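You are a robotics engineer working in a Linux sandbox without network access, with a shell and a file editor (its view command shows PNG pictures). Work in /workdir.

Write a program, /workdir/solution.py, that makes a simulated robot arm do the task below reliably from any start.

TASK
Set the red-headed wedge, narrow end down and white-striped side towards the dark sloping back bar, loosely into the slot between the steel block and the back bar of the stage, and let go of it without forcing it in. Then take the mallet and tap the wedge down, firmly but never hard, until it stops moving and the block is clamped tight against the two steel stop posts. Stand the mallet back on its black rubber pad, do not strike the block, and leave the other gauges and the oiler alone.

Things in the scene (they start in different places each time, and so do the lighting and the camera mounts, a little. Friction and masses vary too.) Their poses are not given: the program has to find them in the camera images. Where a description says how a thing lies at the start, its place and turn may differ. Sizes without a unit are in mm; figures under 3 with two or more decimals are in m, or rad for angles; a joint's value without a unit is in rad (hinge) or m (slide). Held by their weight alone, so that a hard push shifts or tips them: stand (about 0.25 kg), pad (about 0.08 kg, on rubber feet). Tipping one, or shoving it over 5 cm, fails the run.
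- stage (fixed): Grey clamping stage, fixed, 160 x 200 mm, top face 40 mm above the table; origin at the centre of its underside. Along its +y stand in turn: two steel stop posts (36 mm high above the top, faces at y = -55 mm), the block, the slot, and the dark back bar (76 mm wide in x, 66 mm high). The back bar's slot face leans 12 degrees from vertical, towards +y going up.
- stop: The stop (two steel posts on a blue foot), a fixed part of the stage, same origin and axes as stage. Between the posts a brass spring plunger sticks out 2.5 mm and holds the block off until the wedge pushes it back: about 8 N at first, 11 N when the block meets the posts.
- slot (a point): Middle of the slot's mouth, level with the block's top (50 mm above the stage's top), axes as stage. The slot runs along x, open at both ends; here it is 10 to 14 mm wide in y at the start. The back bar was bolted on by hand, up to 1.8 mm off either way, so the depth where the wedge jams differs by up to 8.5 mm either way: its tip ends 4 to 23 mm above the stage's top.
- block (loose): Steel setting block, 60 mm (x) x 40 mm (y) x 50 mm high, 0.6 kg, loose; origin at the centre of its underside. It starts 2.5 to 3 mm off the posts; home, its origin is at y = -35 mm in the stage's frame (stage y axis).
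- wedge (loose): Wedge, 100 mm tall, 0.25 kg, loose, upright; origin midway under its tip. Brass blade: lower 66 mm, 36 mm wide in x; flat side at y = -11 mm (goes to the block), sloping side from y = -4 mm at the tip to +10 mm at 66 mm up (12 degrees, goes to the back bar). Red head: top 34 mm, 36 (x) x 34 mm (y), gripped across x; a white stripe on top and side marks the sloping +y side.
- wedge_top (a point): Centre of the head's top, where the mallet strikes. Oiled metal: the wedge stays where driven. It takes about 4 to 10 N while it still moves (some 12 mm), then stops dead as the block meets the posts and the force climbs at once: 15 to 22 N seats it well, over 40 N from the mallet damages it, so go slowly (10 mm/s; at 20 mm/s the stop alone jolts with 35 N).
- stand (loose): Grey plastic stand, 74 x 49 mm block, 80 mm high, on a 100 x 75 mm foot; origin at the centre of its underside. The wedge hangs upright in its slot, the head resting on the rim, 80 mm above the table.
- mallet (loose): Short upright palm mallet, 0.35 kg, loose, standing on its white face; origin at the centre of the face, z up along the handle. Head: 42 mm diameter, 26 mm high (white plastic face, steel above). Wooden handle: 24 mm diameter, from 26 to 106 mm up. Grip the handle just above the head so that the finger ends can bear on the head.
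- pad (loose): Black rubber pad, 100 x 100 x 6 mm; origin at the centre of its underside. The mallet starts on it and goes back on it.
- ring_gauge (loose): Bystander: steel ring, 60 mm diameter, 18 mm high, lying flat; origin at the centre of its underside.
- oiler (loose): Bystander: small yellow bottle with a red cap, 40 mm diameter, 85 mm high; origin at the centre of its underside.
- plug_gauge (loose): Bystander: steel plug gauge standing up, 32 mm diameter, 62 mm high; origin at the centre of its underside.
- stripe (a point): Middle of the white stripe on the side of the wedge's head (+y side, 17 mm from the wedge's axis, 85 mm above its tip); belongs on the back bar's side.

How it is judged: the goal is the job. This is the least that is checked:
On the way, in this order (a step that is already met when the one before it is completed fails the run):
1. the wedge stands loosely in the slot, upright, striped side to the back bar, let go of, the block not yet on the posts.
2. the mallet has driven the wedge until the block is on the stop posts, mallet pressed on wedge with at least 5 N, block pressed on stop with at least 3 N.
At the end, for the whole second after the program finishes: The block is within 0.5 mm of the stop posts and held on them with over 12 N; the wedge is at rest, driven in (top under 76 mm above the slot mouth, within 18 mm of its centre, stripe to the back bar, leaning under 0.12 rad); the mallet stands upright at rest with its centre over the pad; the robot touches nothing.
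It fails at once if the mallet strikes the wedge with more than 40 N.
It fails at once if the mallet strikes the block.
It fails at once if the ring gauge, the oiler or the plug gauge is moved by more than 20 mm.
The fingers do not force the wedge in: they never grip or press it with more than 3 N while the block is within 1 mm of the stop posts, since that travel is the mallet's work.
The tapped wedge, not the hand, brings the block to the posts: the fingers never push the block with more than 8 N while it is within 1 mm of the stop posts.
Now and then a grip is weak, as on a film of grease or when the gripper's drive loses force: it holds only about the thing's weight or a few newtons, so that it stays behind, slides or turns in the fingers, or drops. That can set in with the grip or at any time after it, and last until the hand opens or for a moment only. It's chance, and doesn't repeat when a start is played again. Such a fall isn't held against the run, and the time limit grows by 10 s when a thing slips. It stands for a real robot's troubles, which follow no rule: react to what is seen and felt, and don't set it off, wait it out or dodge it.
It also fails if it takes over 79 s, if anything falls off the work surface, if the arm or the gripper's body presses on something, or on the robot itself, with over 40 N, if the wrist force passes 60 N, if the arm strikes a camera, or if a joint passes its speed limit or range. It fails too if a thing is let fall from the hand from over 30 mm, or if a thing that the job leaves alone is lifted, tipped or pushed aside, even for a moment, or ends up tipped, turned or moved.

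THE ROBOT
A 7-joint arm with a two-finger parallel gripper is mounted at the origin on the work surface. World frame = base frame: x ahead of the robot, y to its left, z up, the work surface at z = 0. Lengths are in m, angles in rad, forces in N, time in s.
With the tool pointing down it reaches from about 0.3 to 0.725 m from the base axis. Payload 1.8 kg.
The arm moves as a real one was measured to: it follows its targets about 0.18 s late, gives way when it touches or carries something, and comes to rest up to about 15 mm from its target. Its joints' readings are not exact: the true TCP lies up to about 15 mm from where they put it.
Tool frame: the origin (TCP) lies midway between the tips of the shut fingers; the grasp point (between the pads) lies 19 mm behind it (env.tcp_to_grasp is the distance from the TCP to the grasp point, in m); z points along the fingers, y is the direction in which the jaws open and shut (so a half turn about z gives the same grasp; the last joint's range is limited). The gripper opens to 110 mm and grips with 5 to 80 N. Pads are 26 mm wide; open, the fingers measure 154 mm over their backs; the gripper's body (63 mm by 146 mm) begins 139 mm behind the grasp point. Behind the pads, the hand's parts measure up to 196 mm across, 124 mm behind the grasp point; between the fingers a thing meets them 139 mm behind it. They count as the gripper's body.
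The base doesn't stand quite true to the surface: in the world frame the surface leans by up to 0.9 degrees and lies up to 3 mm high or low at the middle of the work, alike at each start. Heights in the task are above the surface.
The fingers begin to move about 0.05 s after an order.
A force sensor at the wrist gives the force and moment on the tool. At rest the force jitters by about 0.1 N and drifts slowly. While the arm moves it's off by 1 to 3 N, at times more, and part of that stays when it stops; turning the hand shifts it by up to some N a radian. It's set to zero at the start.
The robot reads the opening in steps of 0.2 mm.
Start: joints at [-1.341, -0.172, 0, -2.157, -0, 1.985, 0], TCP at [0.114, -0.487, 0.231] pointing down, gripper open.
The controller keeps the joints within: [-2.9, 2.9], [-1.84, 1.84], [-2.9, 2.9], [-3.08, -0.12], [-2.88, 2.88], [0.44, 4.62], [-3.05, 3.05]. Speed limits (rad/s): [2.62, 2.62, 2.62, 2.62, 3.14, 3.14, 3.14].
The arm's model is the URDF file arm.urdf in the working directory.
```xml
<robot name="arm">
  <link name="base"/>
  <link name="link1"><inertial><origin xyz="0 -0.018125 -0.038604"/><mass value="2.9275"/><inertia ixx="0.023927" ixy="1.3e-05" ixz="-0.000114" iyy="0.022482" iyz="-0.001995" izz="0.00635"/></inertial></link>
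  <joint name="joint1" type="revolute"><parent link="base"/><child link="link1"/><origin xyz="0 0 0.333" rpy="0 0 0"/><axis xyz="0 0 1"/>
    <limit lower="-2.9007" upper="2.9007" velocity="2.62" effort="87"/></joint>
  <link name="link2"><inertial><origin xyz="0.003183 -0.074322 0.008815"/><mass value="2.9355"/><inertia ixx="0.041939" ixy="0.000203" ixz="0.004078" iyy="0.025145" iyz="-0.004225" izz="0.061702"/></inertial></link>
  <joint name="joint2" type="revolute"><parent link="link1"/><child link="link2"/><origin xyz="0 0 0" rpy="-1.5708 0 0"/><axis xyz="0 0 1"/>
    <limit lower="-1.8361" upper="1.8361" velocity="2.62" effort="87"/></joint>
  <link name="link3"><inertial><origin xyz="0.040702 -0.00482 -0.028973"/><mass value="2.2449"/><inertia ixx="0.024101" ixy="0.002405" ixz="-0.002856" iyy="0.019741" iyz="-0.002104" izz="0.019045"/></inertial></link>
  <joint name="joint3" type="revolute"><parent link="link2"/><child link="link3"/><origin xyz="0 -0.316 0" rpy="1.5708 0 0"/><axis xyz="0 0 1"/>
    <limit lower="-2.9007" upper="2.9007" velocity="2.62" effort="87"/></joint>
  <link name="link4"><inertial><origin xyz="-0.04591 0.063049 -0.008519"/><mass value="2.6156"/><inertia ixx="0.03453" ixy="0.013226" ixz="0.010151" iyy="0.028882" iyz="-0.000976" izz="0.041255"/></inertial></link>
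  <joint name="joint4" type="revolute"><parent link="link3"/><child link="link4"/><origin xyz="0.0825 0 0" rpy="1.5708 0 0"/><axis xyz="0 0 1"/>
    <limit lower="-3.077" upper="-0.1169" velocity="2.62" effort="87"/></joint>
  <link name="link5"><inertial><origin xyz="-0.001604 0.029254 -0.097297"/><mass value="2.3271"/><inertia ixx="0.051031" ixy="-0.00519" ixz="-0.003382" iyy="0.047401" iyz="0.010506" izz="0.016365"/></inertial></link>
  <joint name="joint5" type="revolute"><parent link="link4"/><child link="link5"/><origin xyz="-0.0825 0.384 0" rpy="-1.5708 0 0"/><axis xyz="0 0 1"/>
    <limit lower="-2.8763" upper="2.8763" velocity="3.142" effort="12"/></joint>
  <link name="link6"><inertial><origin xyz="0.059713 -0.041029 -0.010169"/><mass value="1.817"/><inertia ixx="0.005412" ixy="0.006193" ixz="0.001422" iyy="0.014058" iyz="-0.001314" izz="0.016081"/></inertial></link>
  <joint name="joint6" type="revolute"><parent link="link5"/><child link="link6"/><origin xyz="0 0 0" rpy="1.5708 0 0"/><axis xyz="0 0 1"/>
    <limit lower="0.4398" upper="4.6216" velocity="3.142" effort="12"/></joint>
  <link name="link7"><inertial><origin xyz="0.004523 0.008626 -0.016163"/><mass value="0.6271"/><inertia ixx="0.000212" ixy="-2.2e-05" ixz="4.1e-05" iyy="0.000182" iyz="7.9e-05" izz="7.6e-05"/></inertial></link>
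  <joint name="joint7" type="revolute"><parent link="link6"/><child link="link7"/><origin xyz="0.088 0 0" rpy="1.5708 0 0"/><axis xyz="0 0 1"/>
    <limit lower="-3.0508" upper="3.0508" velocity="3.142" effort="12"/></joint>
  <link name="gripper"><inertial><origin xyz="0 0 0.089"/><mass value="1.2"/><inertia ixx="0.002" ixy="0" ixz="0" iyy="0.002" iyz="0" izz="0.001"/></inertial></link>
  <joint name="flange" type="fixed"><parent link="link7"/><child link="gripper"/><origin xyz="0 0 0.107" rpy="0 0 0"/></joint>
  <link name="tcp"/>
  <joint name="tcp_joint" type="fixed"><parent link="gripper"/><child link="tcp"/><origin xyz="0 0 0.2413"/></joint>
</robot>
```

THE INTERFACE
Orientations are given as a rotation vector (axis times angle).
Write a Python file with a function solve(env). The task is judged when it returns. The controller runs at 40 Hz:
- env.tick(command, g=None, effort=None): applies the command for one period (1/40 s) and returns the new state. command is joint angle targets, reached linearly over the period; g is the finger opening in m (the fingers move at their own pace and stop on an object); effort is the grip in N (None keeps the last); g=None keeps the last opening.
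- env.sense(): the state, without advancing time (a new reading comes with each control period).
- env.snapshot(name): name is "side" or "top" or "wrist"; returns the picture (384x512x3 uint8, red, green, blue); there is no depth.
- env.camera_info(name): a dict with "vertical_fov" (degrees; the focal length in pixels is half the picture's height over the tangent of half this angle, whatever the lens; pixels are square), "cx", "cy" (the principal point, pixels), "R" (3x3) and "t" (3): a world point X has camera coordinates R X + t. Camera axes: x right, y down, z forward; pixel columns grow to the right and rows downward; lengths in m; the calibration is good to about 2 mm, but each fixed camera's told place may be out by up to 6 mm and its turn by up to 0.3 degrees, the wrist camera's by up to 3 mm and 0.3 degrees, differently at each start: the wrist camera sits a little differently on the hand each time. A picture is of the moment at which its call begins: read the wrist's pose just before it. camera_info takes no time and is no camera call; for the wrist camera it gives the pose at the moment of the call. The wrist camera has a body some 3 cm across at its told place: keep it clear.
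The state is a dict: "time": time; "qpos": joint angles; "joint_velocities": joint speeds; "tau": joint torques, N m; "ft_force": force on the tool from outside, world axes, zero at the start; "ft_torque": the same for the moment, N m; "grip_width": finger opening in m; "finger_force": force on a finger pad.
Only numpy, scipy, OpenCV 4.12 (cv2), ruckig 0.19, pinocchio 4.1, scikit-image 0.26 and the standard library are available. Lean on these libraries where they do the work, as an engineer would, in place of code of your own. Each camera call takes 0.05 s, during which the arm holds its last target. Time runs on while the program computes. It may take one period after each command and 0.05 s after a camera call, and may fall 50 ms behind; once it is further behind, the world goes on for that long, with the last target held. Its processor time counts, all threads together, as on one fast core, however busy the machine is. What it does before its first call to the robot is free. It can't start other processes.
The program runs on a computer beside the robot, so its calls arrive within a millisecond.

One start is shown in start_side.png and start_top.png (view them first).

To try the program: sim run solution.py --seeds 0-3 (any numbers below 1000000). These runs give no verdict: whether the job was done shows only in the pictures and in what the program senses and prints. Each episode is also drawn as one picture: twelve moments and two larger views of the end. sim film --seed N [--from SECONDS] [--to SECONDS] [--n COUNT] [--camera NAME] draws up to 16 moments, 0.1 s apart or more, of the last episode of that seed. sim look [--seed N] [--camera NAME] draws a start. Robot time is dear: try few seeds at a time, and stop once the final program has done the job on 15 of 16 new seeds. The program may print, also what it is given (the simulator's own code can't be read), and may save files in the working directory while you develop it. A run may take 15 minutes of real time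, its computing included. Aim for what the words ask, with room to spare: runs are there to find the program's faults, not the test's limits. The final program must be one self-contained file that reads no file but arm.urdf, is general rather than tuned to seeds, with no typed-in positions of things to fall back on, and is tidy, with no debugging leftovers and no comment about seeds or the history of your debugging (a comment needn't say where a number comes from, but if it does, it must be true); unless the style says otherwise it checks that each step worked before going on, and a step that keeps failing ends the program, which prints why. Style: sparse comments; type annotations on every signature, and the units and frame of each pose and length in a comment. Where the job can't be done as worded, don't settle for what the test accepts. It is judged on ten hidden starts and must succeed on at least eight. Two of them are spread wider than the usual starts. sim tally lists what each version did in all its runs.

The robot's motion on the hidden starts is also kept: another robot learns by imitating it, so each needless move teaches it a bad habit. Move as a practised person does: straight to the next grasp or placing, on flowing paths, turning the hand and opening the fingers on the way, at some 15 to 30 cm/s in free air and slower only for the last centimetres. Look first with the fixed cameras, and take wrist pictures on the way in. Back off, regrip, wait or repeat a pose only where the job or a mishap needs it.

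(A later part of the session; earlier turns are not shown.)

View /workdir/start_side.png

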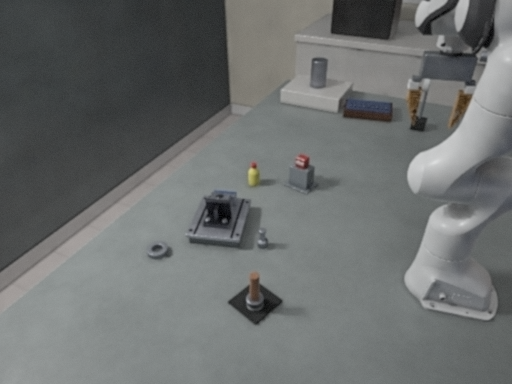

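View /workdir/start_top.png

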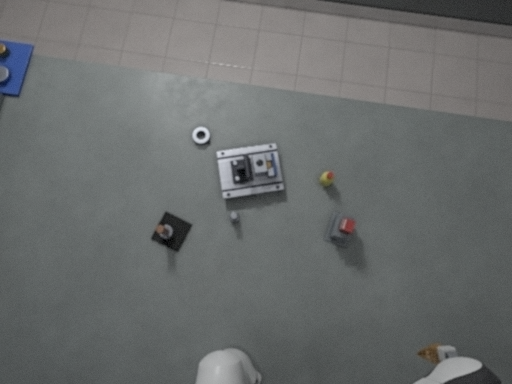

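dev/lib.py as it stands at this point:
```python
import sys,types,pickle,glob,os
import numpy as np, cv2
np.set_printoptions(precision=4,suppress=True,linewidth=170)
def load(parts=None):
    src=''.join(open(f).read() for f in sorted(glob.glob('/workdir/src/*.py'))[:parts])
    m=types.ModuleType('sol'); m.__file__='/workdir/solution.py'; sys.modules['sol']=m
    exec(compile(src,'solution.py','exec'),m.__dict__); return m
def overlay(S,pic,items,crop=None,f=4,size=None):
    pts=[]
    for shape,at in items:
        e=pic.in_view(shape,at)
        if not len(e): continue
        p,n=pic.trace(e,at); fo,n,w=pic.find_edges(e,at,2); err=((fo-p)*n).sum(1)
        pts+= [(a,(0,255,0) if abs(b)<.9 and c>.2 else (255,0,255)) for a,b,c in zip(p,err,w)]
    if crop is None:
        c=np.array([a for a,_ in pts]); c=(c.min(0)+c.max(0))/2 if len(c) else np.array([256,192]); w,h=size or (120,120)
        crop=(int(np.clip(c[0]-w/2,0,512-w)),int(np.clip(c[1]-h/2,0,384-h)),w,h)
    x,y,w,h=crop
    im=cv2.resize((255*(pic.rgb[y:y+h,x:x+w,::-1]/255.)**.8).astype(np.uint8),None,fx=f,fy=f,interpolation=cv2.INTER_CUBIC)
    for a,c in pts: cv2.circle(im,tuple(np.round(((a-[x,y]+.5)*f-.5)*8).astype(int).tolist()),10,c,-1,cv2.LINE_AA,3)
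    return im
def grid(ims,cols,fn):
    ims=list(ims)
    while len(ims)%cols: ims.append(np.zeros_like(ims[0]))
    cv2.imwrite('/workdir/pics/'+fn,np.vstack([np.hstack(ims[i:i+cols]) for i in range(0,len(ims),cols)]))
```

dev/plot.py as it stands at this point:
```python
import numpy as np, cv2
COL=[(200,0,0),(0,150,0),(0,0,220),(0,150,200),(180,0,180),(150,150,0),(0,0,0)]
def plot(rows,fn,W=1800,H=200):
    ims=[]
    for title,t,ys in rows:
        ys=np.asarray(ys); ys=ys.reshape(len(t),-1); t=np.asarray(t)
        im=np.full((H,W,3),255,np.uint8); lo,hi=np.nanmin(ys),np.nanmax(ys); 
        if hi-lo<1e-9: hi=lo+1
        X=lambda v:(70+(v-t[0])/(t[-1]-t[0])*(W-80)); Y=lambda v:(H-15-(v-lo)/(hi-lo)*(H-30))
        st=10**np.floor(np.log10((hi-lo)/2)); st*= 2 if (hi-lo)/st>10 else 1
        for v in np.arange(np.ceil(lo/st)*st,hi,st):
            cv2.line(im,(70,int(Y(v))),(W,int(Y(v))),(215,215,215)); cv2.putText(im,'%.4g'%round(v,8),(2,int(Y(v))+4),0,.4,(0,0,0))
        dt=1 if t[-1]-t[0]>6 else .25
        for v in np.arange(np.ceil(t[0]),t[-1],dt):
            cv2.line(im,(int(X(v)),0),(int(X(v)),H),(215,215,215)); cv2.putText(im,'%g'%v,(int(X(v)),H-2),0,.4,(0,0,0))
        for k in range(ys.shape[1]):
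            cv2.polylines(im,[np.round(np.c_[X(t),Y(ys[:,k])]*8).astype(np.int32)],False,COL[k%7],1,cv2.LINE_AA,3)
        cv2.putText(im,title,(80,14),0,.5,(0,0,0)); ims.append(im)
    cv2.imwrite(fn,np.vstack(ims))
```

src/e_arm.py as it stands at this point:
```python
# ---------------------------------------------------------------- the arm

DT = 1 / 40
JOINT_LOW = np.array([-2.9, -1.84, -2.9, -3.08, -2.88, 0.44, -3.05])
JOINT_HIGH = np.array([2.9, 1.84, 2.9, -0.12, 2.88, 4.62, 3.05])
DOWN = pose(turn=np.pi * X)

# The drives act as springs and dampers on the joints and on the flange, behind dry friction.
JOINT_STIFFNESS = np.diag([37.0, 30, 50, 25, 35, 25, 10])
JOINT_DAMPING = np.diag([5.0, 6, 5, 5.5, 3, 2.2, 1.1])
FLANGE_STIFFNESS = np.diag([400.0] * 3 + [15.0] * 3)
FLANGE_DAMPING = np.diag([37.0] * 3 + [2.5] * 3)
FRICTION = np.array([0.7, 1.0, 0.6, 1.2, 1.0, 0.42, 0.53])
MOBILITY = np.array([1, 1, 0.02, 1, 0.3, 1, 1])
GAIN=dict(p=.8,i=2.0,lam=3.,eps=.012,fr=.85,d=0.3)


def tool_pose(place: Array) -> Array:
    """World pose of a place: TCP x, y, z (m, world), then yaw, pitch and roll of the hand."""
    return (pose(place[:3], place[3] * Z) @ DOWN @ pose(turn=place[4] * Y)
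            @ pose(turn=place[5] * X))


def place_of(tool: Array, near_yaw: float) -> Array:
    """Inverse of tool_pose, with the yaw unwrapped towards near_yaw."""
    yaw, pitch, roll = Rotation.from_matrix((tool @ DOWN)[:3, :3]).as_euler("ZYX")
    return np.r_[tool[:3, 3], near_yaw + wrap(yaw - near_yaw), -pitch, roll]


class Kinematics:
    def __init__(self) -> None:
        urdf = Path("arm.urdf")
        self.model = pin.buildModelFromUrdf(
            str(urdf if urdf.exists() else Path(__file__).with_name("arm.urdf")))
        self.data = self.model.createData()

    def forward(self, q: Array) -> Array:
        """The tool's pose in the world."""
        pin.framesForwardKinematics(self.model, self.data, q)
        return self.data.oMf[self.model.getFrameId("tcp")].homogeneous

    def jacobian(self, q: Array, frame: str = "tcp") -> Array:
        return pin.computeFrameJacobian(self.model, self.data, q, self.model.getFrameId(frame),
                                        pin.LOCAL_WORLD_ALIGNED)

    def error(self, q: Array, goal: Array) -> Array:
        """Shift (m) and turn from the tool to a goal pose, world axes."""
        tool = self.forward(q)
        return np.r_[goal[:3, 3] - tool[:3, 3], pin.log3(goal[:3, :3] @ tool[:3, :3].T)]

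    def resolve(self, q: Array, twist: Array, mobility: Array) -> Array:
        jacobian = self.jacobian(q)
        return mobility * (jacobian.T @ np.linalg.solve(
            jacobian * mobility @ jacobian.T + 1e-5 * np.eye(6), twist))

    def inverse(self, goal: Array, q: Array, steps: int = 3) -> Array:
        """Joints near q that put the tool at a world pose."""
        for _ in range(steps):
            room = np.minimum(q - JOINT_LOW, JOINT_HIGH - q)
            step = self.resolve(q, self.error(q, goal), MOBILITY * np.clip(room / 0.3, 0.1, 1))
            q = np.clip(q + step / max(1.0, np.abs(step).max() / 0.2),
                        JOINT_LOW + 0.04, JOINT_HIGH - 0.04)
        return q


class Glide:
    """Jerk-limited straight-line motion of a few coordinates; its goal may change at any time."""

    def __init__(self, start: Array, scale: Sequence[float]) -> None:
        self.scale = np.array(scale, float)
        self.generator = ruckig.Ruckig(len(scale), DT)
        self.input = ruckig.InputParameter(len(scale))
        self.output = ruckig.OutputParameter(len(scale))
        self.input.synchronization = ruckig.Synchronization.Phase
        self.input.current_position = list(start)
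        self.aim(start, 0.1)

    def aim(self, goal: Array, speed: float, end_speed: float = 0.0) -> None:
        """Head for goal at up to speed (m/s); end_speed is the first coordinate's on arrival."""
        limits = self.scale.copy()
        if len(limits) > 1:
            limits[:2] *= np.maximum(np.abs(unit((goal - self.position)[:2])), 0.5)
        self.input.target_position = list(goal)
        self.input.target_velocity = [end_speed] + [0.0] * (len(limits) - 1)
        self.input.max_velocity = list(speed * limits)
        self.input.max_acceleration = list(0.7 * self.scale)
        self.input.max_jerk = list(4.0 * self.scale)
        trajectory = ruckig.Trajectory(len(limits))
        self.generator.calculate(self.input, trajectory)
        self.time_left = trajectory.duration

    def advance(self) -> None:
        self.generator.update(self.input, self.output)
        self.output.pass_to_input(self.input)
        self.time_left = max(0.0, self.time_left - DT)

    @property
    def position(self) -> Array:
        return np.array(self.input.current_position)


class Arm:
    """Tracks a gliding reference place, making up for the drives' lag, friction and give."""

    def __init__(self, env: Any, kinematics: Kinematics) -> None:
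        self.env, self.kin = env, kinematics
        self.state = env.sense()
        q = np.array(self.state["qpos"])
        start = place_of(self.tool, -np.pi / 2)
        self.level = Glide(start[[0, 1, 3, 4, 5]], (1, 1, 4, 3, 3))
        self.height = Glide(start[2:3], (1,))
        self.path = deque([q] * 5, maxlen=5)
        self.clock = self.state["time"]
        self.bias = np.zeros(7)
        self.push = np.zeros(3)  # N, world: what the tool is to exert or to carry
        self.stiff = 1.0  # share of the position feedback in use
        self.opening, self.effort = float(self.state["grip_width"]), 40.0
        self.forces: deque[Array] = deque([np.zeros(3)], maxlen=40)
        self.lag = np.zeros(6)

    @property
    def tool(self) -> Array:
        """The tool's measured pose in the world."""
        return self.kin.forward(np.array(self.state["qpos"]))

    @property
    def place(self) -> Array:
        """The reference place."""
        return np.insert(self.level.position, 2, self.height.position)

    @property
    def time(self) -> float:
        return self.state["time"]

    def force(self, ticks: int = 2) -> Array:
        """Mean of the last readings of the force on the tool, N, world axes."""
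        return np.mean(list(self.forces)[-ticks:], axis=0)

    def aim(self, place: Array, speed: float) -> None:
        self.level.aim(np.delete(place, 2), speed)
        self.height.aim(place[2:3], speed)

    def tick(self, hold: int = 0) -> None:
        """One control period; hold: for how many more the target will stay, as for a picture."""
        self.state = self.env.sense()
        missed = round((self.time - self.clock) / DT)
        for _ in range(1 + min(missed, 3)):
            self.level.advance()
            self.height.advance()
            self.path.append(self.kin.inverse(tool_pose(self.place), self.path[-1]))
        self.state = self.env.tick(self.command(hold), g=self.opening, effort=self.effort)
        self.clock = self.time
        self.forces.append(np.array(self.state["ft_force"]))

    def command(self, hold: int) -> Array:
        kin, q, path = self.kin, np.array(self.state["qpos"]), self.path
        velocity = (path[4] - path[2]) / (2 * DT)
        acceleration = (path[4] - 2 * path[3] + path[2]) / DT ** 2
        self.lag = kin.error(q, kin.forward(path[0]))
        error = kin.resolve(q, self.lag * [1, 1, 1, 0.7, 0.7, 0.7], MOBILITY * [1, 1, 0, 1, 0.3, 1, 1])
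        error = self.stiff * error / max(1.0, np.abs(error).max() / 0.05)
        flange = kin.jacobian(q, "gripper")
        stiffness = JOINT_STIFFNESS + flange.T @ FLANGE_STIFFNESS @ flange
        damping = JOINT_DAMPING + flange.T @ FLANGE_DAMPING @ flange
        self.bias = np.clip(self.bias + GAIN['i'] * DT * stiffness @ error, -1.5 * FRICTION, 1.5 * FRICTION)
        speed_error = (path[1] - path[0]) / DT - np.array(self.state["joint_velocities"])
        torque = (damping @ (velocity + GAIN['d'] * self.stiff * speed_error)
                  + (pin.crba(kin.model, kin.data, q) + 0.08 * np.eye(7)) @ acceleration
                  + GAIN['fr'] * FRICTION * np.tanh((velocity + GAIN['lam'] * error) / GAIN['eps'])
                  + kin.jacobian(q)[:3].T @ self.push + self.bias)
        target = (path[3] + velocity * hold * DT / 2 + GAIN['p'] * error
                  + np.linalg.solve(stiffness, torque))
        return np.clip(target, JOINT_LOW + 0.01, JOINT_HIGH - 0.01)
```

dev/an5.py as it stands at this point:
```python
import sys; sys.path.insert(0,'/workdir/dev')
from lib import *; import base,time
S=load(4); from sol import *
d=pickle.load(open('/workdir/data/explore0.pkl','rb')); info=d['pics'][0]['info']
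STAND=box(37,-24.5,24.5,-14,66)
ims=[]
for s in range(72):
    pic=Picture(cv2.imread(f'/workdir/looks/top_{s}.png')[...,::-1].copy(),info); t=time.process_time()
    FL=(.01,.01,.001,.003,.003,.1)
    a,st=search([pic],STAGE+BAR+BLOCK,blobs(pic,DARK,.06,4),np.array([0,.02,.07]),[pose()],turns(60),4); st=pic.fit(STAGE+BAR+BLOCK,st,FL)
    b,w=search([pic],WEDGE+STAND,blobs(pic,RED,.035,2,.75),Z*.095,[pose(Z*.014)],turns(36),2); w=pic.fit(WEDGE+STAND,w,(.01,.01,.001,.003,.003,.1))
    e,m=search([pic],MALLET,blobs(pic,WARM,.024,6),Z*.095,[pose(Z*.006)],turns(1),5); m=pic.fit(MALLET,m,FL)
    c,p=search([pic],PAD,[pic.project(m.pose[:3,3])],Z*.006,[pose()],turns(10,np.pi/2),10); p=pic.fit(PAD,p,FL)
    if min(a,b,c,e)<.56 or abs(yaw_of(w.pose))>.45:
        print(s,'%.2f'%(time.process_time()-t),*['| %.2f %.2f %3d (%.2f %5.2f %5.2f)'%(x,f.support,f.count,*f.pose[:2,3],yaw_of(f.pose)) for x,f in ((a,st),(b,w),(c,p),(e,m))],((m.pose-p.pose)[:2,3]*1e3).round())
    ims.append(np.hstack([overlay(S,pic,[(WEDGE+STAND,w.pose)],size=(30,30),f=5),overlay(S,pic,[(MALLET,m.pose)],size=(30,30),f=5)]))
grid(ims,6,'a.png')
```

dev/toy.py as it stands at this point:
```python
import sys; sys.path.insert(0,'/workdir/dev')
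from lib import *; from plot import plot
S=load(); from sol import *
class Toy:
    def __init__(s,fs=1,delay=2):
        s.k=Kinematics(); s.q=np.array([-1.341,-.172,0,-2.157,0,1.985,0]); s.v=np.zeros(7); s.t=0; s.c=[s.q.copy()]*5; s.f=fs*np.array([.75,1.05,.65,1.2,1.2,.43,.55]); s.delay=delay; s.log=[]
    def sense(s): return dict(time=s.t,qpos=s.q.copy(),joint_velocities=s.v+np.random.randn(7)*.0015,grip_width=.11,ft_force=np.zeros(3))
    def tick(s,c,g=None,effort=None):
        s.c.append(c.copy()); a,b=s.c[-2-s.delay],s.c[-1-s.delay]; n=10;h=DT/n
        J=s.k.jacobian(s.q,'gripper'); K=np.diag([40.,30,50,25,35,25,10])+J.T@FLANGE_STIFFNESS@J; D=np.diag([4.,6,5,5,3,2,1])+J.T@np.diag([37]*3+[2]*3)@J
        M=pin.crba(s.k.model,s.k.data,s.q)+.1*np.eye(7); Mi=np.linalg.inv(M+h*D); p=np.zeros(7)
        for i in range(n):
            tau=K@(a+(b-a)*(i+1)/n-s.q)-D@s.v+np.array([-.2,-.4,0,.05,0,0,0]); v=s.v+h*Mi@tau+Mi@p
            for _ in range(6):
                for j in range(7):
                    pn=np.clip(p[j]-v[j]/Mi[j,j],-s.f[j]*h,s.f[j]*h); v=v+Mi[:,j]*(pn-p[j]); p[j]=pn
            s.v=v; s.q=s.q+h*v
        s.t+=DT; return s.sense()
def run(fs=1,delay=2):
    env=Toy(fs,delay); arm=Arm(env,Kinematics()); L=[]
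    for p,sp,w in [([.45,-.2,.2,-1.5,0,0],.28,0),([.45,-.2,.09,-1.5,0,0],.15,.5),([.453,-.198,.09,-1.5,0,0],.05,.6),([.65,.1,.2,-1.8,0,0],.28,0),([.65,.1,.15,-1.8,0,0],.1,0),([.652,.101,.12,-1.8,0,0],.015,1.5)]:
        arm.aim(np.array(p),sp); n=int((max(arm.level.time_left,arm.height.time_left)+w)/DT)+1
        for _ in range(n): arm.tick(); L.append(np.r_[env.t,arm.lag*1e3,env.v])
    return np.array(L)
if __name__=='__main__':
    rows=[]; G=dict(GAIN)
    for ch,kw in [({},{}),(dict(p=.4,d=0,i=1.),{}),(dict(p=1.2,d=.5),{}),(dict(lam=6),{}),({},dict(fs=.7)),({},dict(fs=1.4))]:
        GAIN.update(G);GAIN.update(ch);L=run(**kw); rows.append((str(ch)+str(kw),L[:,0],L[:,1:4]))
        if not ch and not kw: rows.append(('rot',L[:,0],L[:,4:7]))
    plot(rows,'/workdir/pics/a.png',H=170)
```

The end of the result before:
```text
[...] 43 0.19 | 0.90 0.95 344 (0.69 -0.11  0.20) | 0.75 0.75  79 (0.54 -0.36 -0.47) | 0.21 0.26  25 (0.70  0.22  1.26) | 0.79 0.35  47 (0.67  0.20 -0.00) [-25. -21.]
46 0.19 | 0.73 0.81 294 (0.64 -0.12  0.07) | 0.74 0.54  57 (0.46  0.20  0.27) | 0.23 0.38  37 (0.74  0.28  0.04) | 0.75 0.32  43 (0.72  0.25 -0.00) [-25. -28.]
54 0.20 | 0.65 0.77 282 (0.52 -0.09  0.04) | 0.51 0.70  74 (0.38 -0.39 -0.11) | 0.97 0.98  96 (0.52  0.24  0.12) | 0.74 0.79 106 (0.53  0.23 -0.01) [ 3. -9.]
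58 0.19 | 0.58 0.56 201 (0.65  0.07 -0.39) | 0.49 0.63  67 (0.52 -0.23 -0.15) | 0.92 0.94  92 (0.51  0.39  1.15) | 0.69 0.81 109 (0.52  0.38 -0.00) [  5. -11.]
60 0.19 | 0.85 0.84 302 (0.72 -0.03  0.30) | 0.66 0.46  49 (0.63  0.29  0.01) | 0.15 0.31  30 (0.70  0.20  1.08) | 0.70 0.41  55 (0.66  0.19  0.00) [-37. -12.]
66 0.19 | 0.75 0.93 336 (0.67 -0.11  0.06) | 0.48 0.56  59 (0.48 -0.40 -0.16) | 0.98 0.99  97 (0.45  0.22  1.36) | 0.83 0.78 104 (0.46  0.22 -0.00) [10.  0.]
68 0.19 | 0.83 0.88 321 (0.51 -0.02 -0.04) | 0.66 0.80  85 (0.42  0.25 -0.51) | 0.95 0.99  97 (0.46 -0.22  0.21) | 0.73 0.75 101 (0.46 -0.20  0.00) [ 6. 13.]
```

```bash
cd /workdir; cat > src/f_job.py <<'E'
# ---------------------------------------------------------------- the job

WEDGE_HEIGHT, HEAD_TOP, HANDLE_TOP, PAD_TOP, MOUTH, BAR_TOP = np.array([100, 26, 106, 6, 90, 106]) * MM
WEDGE_GRIP = pose((0, 0, 74 * MM), -np.pi / 2 * Z) @ DOWN  # the tool in the wedge's frame
STAND = box(37, -24.5, 24.5, -14, 66)  # in the frame of the wedge that hangs in it
AFAR = (0.01, 0.01, 0.001, 0.003, 0.003, 0.1)
SEAT_FORCE = 19.5  # N


class Mishap(Exception):
    """A step did not work; it may be tried again."""


class Job:
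    def __init__(self, env: Any) -> None:
        kinematics = Kinematics()
        self.env, self.arm = env, Arm(env, kinematics)
        self.lens = env.camera_info("wrist")
        self.mount = inverse(self.arm.tool) @ Picture.told_pose(self.lens)  # camera in tool frame
        self.looked = -np.inf
        self.held: Shape | None = None
        self.in_hand = pose()  # the held thing in the tool frame
        self.block = pose()  # shift from its usual start, stage frame
        self.bar = pose()

    # ---- seeing

    def fixed_picture(self, name: str) -> Picture:
        return Picture(self.env.snapshot(name), self.env.camera_info(name))

    def wrist_picture(self) -> Picture:
        self.arm.tick(hold=2)
        tool, self.looked = self.arm.tool, self.arm.time
        picture = Picture(self.env.snapshot("wrist"), self.lens, tool @ self.mount)
        picture.screens = [(make_hand(self.arm.state["grip_width"]), tool)]
        return picture

    def survey(self) -> None:
        top, side = self.fixed_picture("top"), self.fixed_picture("side")
        whole = STAGE + BAR + BLOCK
        score, at = search([top], whole, blobs(top, DARK, 0.06, 4), np.array([0, 0.02, 0.07]),
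                           [pose()], turns(60), 4)
        self.stage = top.fit(whole, at, AFAR).pose
        score, at = search([top, side], WEDGE + STAND, blobs(top, RED, 0.035, 2, 0.75), 0.095 * Z,
                           [pose(0.014 * Z)], turns(36), 2)
        self.wedge = top.fit(WEDGE + STAND, at, AFAR).pose
        pairs = []
        for pixel in blobs(top, WARM, 0.024, 6):
            score, mallet = search([top], MALLET, [pixel], 0.095 * Z, [pose(PAD_TOP * Z)], turns(1), 5)
            more, pad = search([top], PAD, [top.project(mallet[:3, 3])], PAD_TOP * Z, [pose()],
                               turns(10, np.pi / 2), 10)
            pairs.append((score + more, mallet, pad))
        score, mallet, pad = max(pairs, key=lambda pair: pair[0])
        self.mallet, self.pad = top.fit(MALLET, mallet, AFAR).pose, top.fit(PAD, pad, AFAR).pose

    def calibrate_mount(self) -> None:
        picture = self.wrist_picture()
        picture.screens, tool = [], self.arm.tool
        fit = picture.fit(make_fingertips(self.arm.state["grip_width"]), tool,
                          [0.002] * 3 + [0.003] * 3, 6, self.mount[2, 3])
        if fit.good(0.35):
            self.mount = inverse(fit.pose) @ picture.camera

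    def see_held(self, picture: Picture) -> None:
        tool = picture.screens[0][1]
        wedge = self.held is WEDGE
        spread = (0.001, 0.002, 0.003, 0.05, 0.006, 0.006) if wedge else (0.002, 0.002, 0.003, 0.03, 0.03, 0.001)
        fit = picture.fit(self.held, tool @ self.in_hand, spread, 6, 0.085 if wedge else 0.04)
        if not fit.good(0.4):
            raise Mishap("lost from the fingers")
        self.in_hand = inverse(tool) @ fit.pose
        picture.screens.append((self.held, fit.pose))

    def see_stage(self, picture: Picture) -> bool:
        whole = STAGE + BAR + BLOCK
        fit = picture.fit(whole, self.stage, (0.01, 0.01, 0.01, 0.02, 0.02, 0.03), 24, 0.06)
        if not fit.good(0.5, 90):
            return False
        picture.screens += [(BLOCK, fit.pose @ self.block), (BAR, fit.pose)]
        self.stage = picture.fit(STAGE, fit.pose, (0.003, 0.003, 0.003, 0.004, 0.004, 0.01), 0, 0.04).pose
        del picture.screens[-2:]
        block = picture.fit(BLOCK, self.stage @ self.block, (0.002, 0.002, 1e-4, 1e-3, 1e-3, 0.005), 0, MOUTH)
        if block.good(0.6, 14):
            self.block = inverse(self.stage) @ block.pose
        bar = picture.fit(BAR, self.stage @ self.bar, (1e-4, 0.002, 1e-4, 1e-3, 1e-3, 1e-3))
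        if bar.good(0.5, 14):
            self.bar = inverse(self.stage) @ bar.pose
        return True

    # ---- moving

    def upright_place(self, position: Array, yaw: float) -> Array:
        bearing = np.arctan2(position[1], position[0])
        return np.r_[position, bearing + wrap(yaw - bearing), 0, 0]

    def place_for(self, thing: Array) -> Array:
        """The place that brings the held thing to a world pose."""
        tool = thing @ inverse(self.in_hand)
        return place_of(tool, np.arctan2(tool[1, 3], tool[0, 3]))

    def step(self, watch: Callable[[Picture], None] | None = None, period: float = 0.3) -> None:
        if watch and self.arm.time >= self.looked + period:
            watch(self.wrist_picture())
        else:
            self.arm.tick()

    def travel(self, goal: Callable[[], Array], leave: float, cruise: float, entry: float,
               each: Callable[[], None], end_speed: float = 0.0) -> None:
        """Arch over to goal(), a place that each(), run every period, may refine.

        The TCP moves sideways only above the heights leave and entry and crosses at cruise (world).
        """
        arm, sent, sinking = self.arm, None, False
        arm.height.aim([cruise], 0.25)
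        while arm.place[2] < min(leave, cruise - MM):
            each()
        start, end = arm.place[:2], goal()[:2]
        line = start + np.outer(np.linspace(0, 1, 21), end - start)
        nearest = line[np.linalg.norm(line, axis=1).argmin()]
        if np.linalg.norm(nearest) < min(0.34, np.linalg.norm(start) - 0.02, np.linalg.norm(end) - 0.02):
            arm.level.aim(np.r_[0.39 * unit(nearest), (arm.place[3:] + goal()[3:]) / 2], 0.28)
            while arm.level.time_left > 0.65:
                each()
        while not sinking or arm.level.time_left > 0 or arm.height.time_left > 0:
            target = goal()
            changed = sent is None or np.abs(target - sent).max() > 1e-4
            if changed:
                arm.level.aim(np.delete(target, 2), 0.28)
                sent = target
            if sinking:
                if changed and (arm.height.time_left > 0.4 or not end_speed):
                    arm.height.aim(target[2:3], 0.18, -end_speed)
                if end_speed and arm.height.time_left == 0:
                    return
            elif arm.level.time_left <= max(0.0, arm.place[2] - entry) / 0.18 + 0.25:
                sinking = True
                arm.height.aim(target[2:3], 0.18, -end_speed)
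            each()

    def close(self, effort: float, width: float) -> None:
        arm = self.arm
        arm.opening, arm.effort = 0.0, effort
        widths = deque([np.inf] * 3, maxlen=4)
        for count in range(50):
            arm.tick()
            widths.append(arm.state["grip_width"])
            if count > 6 and np.ptp(widths) < 0.5 * MM:
                break
        print("closed", arm.time, widths[-1], arm.state["finger_force"])
        if abs(widths[-1] - width) > 4 * MM:
            raise Mishap(f"the fingers shut to {widths[-1] / MM:.0f} mm, not {width / MM:.0f} mm")

    def release(self, opening: float) -> None:
        arm = self.arm
        width = arm.state["grip_width"]
        arm.opening, self.held, arm.push = opening, None, np.zeros(3)
        for _ in range(30):
            arm.tick()
            if arm.state["grip_width"] > min(width + 10 * MM, opening - 2 * MM):
                break

    def lower_until_touch(self, lowest: float, speed: float, limit: float, each: Callable[[], None]) -> bool:
        arm = self.arm
        arm.height.aim([lowest], speed)
        for _ in range(5):
            each()
        self.tare = arm.force(5)
        while arm.height.time_left > 0:
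            each()
            if arm.force(2)[2] - self.tare[2] > limit:
                return True
        return False

    def rest(self) -> None:
        self.arm.height.aim([self.arm.tool[2, 3]], 0.03)

    # ---- the steps

    def pick_wedge(self) -> None:
        arm, seen = self.arm, 0

        def goal() -> Array:
            return self.upright_place(apply(self.wedge, WEDGE_GRIP[:3, 3]), yaw_of(self.wedge) - np.pi / 2)

        def watch(picture: Picture) -> None:
            nonlocal seen
            guess = pose(apply(self.wedge, 0.1 * Z), yaw_of(self.wedge) * Z) @ pose(-0.1 * Z)
            fit = picture.fit(WEDGE + STAND, guess, (0.01, 0.01, 0.008, 0.015, 0.015, 0.15), 24, 0.1)
            if fit.good(0.55, 40):
                self.wedge, seen = fit.pose, seen + 1

        def each() -> None:
            near = np.linalg.norm((arm.place - goal())[:2]) < 0.1 and arm.place[2] > goal()[2] + 0.012
            self.step(watch if near else None)

        arm.opening = 0.07
        self.travel(goal, 0.15, 0.17, 0.135, each)
        if not seen:
            raise Mishap("wedge not seen")
        self.close(40, 36 * MM)
        self.held, self.in_hand = WEDGE, inverse(arm.tool) @ self.wedge
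        arm.push = 2.5 * Z

    def seat(self, above: float) -> Array:
        """World pose of the wedge in the middle of the slot, above m over where it will rest."""
        face = apply(self.block, (0, BLOCK_START + 20 * MM, MOUTH))
        gap = np.clip(0.5 * above * 0.2126, 0.3 * MM, 2.2 * MM)
        return self.stage @ pose((face[0], face[1] + 11 * MM + gap, self.rest_height() + above))

    def rest_height(self) -> float:
        face = apply(self.block, (0, BLOCK_START + 20 * MM, MOUTH))[1]
        return MOUTH - (self.bar[1, 3] - 0.3 * MM - face - 7 * MM) / 0.2126

    def set_wedge(self) -> None:
        arm, seen = self.arm, 0

        def goal() -> Array:
            return self.place_for(self.seat(MOUTH + 5 * MM - self.rest_height()))

        def watch(picture: Picture) -> None:
            nonlocal seen
            self.see_held(picture)
            if np.linalg.norm((arm.place - goal())[:2]) < 0.13:
                seen += self.see_stage(picture)

        def each() -> None:
            self.step(watch)

        z = arm.place[2]
        self.travel(goal, z + 0.062, goal()[2] + 0.04, goal()[2] + 0.02, each, 0.025)
        if not seen:
            raise Mishap("stage not seen")

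        def follow() -> None:
            above = (inverse(self.stage) @ tool_pose(arm.place) @ self.in_hand)[2, 3] - self.rest_height()
            arm.level.aim(np.delete(self.place_for(self.seat(above)), 2), 0.02)
            arm.tick()

        touched = self.lower_until_touch(self.place_for(self.seat(-8 * MM))[2], 0.02, 2.2, follow)
        self.rest()
        at = inverse(self.stage) @ arm.tool @ self.in_hand
        print("set", arm.time, touched, at[:3, 3], self.rest_height(), self.block[:3, 3], self.bar[:3, 3])
        self.release(0.07)
        self.wedge_on_stage = at

    def see_wedge_in_slot(self, picture: Picture) -> None:
        picture.screens.append((WEDGE, self.stage @ self.wedge_on_stage))
        self.see_stage(picture)
        picture.screens[-1:] = [(BLOCK, self.stage @ self.block), (BAR, self.stage @ self.bar)]
        fit = picture.fit(WEDGE, self.stage @ self.wedge_on_stage, (0.003, 0.001, 0.004, 0.01, 0.03, 0.02), 8, 0.1)
        if fit.good():
            self.wedge_on_stage = inverse(self.stage) @ fit.pose
        print("in slot", fit.support, self.wedge_on_stage[:3, 3], pin.log3(self.wedge_on_stage[:3, :3]), self.block[:3, 3])

    def pick_mallet(self) -> None:
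        arm, seen, yaw = self.arm, 0, self.arm.place[3]
        top = apply(self.stage @ self.wedge_on_stage, WEDGE_HEIGHT * Z)[2]
        arm.height.aim([top + 0.03], 0.25)
        while arm.place[2] < top - 0.005:
            arm.tick()
        self.see_wedge_in_slot(self.wrist_picture())

        def goal() -> Array:
            return self.upright_place(apply(self.mallet, (HEAD_TOP + 1.5 * MM) * Z), yaw)

        def watch(picture: Picture) -> None:
            nonlocal seen
            fit = picture.fit(MALLET, self.mallet, (0.01, 0.01, 0.008, 0.015, 0.015, 0.001), 24, HEAD_TOP)
            if fit.good(0.5, 40):
                self.pad = pose(fit.pose[:3, 3] - self.mallet[:3, 3]) @ self.pad
                self.mallet, seen = fit.pose, seen + 1
                picture.screens.append((MALLET, fit.pose))
                pad = picture.fit(PAD, self.pad, (0.005, 0.005, 0.004, 0.01, 0.01, 0.05), 5)
                if pad.good():
                    self.pad = pad.pose

        def each() -> None:
            above = arm.place[2] - goal()[2]
            near = np.linalg.norm((arm.place - goal())[:2]) < 0.1 and above > 0.02
            if above < 0.03:
                arm.opening = 0.04
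            self.step(watch if near else None)

        self.travel(goal, top + 0.003, top + 0.03, 0.135, each)
        self.close(60, 24 * MM)
        self.held, self.in_hand = MALLET, inverse(arm.tool) @ self.mallet
        arm.push = 3.4 * Z
        print("mallet", self.in_hand[:3, 3])

    def over(self, point: Array, yaw: float) -> Array:
        """The place that stands the held mallet's face on a point (m, world)."""
        place = self.upright_place(point, yaw)
        place[:3] -= tool_pose(place)[:3, :3] @ self.in_hand[:3, 3]
        return place

    def drive(self) -> None:
        arm, yaw = self.arm, yaw_of(self.stage) - np.pi / 2

        def goal() -> Array:
            return self.over(apply(self.stage @ self.wedge_on_stage, (WEDGE_HEIGHT + 6 * MM) * Z), yaw)

        def watch(picture: Picture) -> None:
            self.see_held(picture)
            if np.linalg.norm((arm.place - goal())[:2]) < 0.08:
                picture.screens.append((WEDGE, self.stage @ self.wedge_on_stage))
                self.see_stage(picture)

        self.travel(goal, arm.place[2] + 0.09, goal()[2] + 0.02, goal()[2] + 0.012, lambda: self.step(watch), 0.009)
        if not self.lower_until_touch(goal()[2] - 0.02, 0.009, 1.5, arm.tick):
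            raise Mishap("no wedge under the mallet")
        start, carried = arm.tool[2, 3], arm.push.copy()
        print("touch", arm.time, start - goal()[2])
        heights = deque([start] * 10, maxlen=10)
        for _ in range(8 * 40):
            force = arm.force(2)[2] - self.tare[2]
            heights.append(arm.tool[2, 3])
            if force > SEAT_FORCE:
                break
            arm.yielding = True
            arm.tick()
        print("driven", arm.time, force, start - arm.tool[2, 3], heights[0] - heights[-1])
        self.rest()
        for _ in range(8):
            arm.tick()
        self.wedge_on_stage = pose((arm.tool[2, 3] - start) * Z) @ self.wedge_on_stage
        arm.yielding = False

    def return_mallet(self) -> None:
        arm, yaw = self.arm, self.arm.place[3]

        def goal() -> Array:
            return self.over(apply(self.pad, (PAD_TOP + 6 * MM) * Z), yaw)

        def watch(picture: Picture) -> None:
            self.see_held(picture)
            if np.linalg.norm((arm.place - goal())[:2]) < 0.08:
                pad = picture.fit(PAD, self.pad, (0.005, 0.005, 0.002, 0.01, 0.01, 0.05), 8)
                if pad.good():
                    self.pad = pad.pose
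            elif np.linalg.norm(arm.place[:2] - self.stage[:2, 3]) < 0.03:
                picture.screens.append((WEDGE, self.stage @ self.wedge_on_stage))
                self.see_stage(picture)
                print("block", self.block[:3, 3])

        z = arm.place[2]
        self.travel(goal, z + 0.008, z + 0.025, goal()[2] + 0.08, lambda: self.step(watch), 0.02)
        touched = self.lower_until_touch(goal()[2] - 0.02, 0.02, 2.5, arm.tick)
        self.rest()
        print("down", arm.time, touched, arm.tool[2, 3] - goal()[2])
        self.release(0.06)
        arm.height.aim([arm.place[2] + 0.1], 0.2)
        while arm.height.time_left > 0:
            arm.tick()

    def run(self) -> None:
        self.survey()
        self.calibrate_mount()
        self.pick_wedge()
        self.set_wedge()
        self.pick_mallet()
        self.drive()
        self.return_mallet()


def solve(env: Any) -> None:
    try:
        Job(env).run()
    except Mishap as reason:
        print(f"Stopped: {reason}")
E
python - <<'E'
s=open('/workdir/src/e_arm.py').read()
s=s.replace("""        self.stiff = 1.0  # share of the position feedback in use
""","""        self.yielding = False  # while set, the tool's height is a plain spring's
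        self.sag = 0.0  # m, how far it then is above the reference
""")
s=s.replace("""            self.path.append(self.kin.inverse(tool_pose(self.place), self.path[-1]))
""","""            self.path.append(self.kin.inverse(tool_pose(self.place), self.path[-1]))
""")
s=s.replace("""        error = kin.resolve(q, self.lag * [1, 1, 1, 0.7, 0.7, 0.7], MOBILITY * [1, 1, 0, 1, 0.3, 1, 1])
        error = self.stiff * error / max(1.0, np.abs(error).max() / 0.05)
""","""        sag = self.lag[2] * self.yielding
        error = kin.resolve(q, self.lag * [1, 1, not self.yielding, 0.7, 0.7, 0.7], MOBILITY * [1, 1, 0, 1, 0.3, 1, 1])
        error /= max(1.0, np.abs(error).max() / 0.05)
        give = kin.resolve(q, np.r_[sag * Z, 0, 0, 0], MOBILITY)
""")
s=s.replace("GAIN['d'] * self.stiff *","GAIN['d'] *").replace("kin.jacobian(q)[:3].T @ self.push","kin.jacobian(q)[:3].T @ (self.push + 2000 * sag * Z)").replace("(path[3] + velocity","(path[3] - give + velocity")
s=s.replace("        self.sag = 0.0  # m, how far it then is above the reference\n","")
open('/workdir/src/e_arm.py','w').write(s)
s=open('/workdir/src/f_job.py').read()
s=s.replace("""        heights = deque([start] * 10""","""        arm.height.aim([start - 0.05], 0.008)
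        heights = deque([start] * 10""")
open('/workdir/src/f_job.py','w').write(s)
E
cat > dev/tail.py <<'E'


import pickle as _pk, traceback as _tb
_solve = solve
_L = dict(ticks=[], pics=[], fits=[])
_fit = Picture.fit
def _logged(self, shape, guess, *a, **k):
    r = _fit(self, shape, guess, *a, **k)
    _L['fits'].append(dict(t=_L.get('t', 0), rgb=self.rgb, focal=self.focal, centre=self.centre, camera=self.camera, screens=[(s.solids, p) for s, p in self.screens], edges=shape.edges, solids=shape.solids, guess=guess, pose=r.pose, support=r.support, count=r.count, args=a))
    return r
Picture.fit = _logged
_init = Arm.__init__
def _arm(self, *a):
    _init(self, *a); _L['arm'] = self
Arm.__init__ = _arm
class _Env:
    def __init__(s, e): s.e = e
    def __getattr__(s, n): return getattr(s.e, n)
    def tick(s, c, g=None, effort=None):
        st = s.e.tick(c, g=g, effort=effort); a = _L['arm']; _L['t'] = st['time']
        _L['ticks'].append((np.array(c), st, a.place, a.lag.copy(), g)); return st
    def snapshot(s, n):
        i = s.e.camera_info(n); st = s.e.sense(); im = s.e.snapshot(n); _L['pics'].append((n, i, st, im)); return im
def solve(env):
    np.set_printoptions(precision=4, suppress=True, linewidth=170)
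    try:
        _solve(_Env(env))
    finally:
        _L.pop('arm', None)
        import time, os
        name = '%d_%d' % (time.time() % 1e6, os.getpid())
        _pk.dump(_L, open('/workdir/data/run_%s.pkl' % name, 'wb')); print('log', name)
E
cat > dev/build.sh <<'E'
cd /workdir; cat src/*.py > solution.py; cat solution.py $1 dev/tail.py > dev_run.py
E
cat > dev/show.py <<'E'
import sys; sys.path.insert(0,'/workdir/dev')
from lib import *; from plot import plot
S=load(); from sol import *
def get(n): return pickle.load(open(f'/workdir/data/run_{n}.pkl','rb'))
def mkpic(f):
    p=Picture(f['rgb'],dict(vertical_fov=np.degrees(2*np.arctan(192/f['focal'])),cx=f['centre'][0],cy=f['centre'][1]),f['camera']); p.screens=[(Shape(solids=s),a) for s,a in f['screens']]; return p
if __name__=='__main__':
    L=get(sys.argv[1]); t0,t1=map(float,sys.argv[2:4]) if len(sys.argv)>3 else (0,999)
    T=[x for x in L['ticks'] if t0<=x[1]['time']<=t1]; t=np.array([x[1]['time'] for x in T]); k=Kinematics()
    P=np.array([k.forward(x[1]['qpos'])[:3,3] for x in T]); V=np.gradient(P,t,axis=0)
    plot([('z',t,np.c_[P[:,2],[x[2][2] for x in T]]),('v',t,np.c_[V,np.linalg.norm(V,axis=1)]),('lag mm',t,[x[3][:3]*1e3 for x in T]),('lag mrad',t,[x[3][3:]*1e3 for x in T]),('F',t,[x[1]['ft_force'] for x in T]),('grip mm, N',t,[(x[1]['grip_width']*1e3,x[1]['finger_force']) for x in T]),('cmd-q',t,[x[0]-x[1]['qpos'] for x in T])],'/workdir/pics/a.png',H=175)
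    ims=[]
    for f in L['fits']:
        if t0<=f['t']<=t1:
            im=overlay(S,mkpic(f),[(Shape(f['edges'],f['solids']),f['pose'])],size=(130,130),f=2)
            cv2.putText(im,'%.2f n%d %.2f/%d'%(f['t'],len(f['edges']),f['support'],f['count']),(2,14),0,.5,(0,255,255)); ims.append(im)
            if len(sys.argv)>4: print('%.2f n%d %.2f/%d'%(f['t'],len(f['edges']),f['support'],f['count']),f['pose'][:3,3]*1e3,pin.log3(f['pose'][:3,:3]))
    if ims: grid(ims[:48],8,'b.png')
E
sh dev/build.sh; sim run dev_run.py --seeds 0
```

```text
seed 0: ran (13.69 s, 0.29 s of it while the program computed)
  peaks (forces smoothed over 0.04 s; joint_speed as a share of its limit): {'wrist_N': 5.23, 'joint_speed': 0.42}
  printed:
    closed 4.7667 0.034008000000000004 39.97283872134069
    set 9.1667 False [-0.      0.0006  0.0603] 0.06786090961824978 [0.0002 0.0003 0.    ] [-0.      0.0001  0.    ]
    in slot 0.7678571428571429 [ 0.0015 -0.0002  0.0587] [ 0.0012  0.0046 -0.0018] [ 0.0003 -0.0001  0.    ]
    closed 12.3917 0.019838 60.9820533569291
    Stopped: the fingers shut to 20 mm, not 24 mm
    log 221894_9412
seed 0 drawn, picture: /workdir/pics/film_4_0.png
1 run
```

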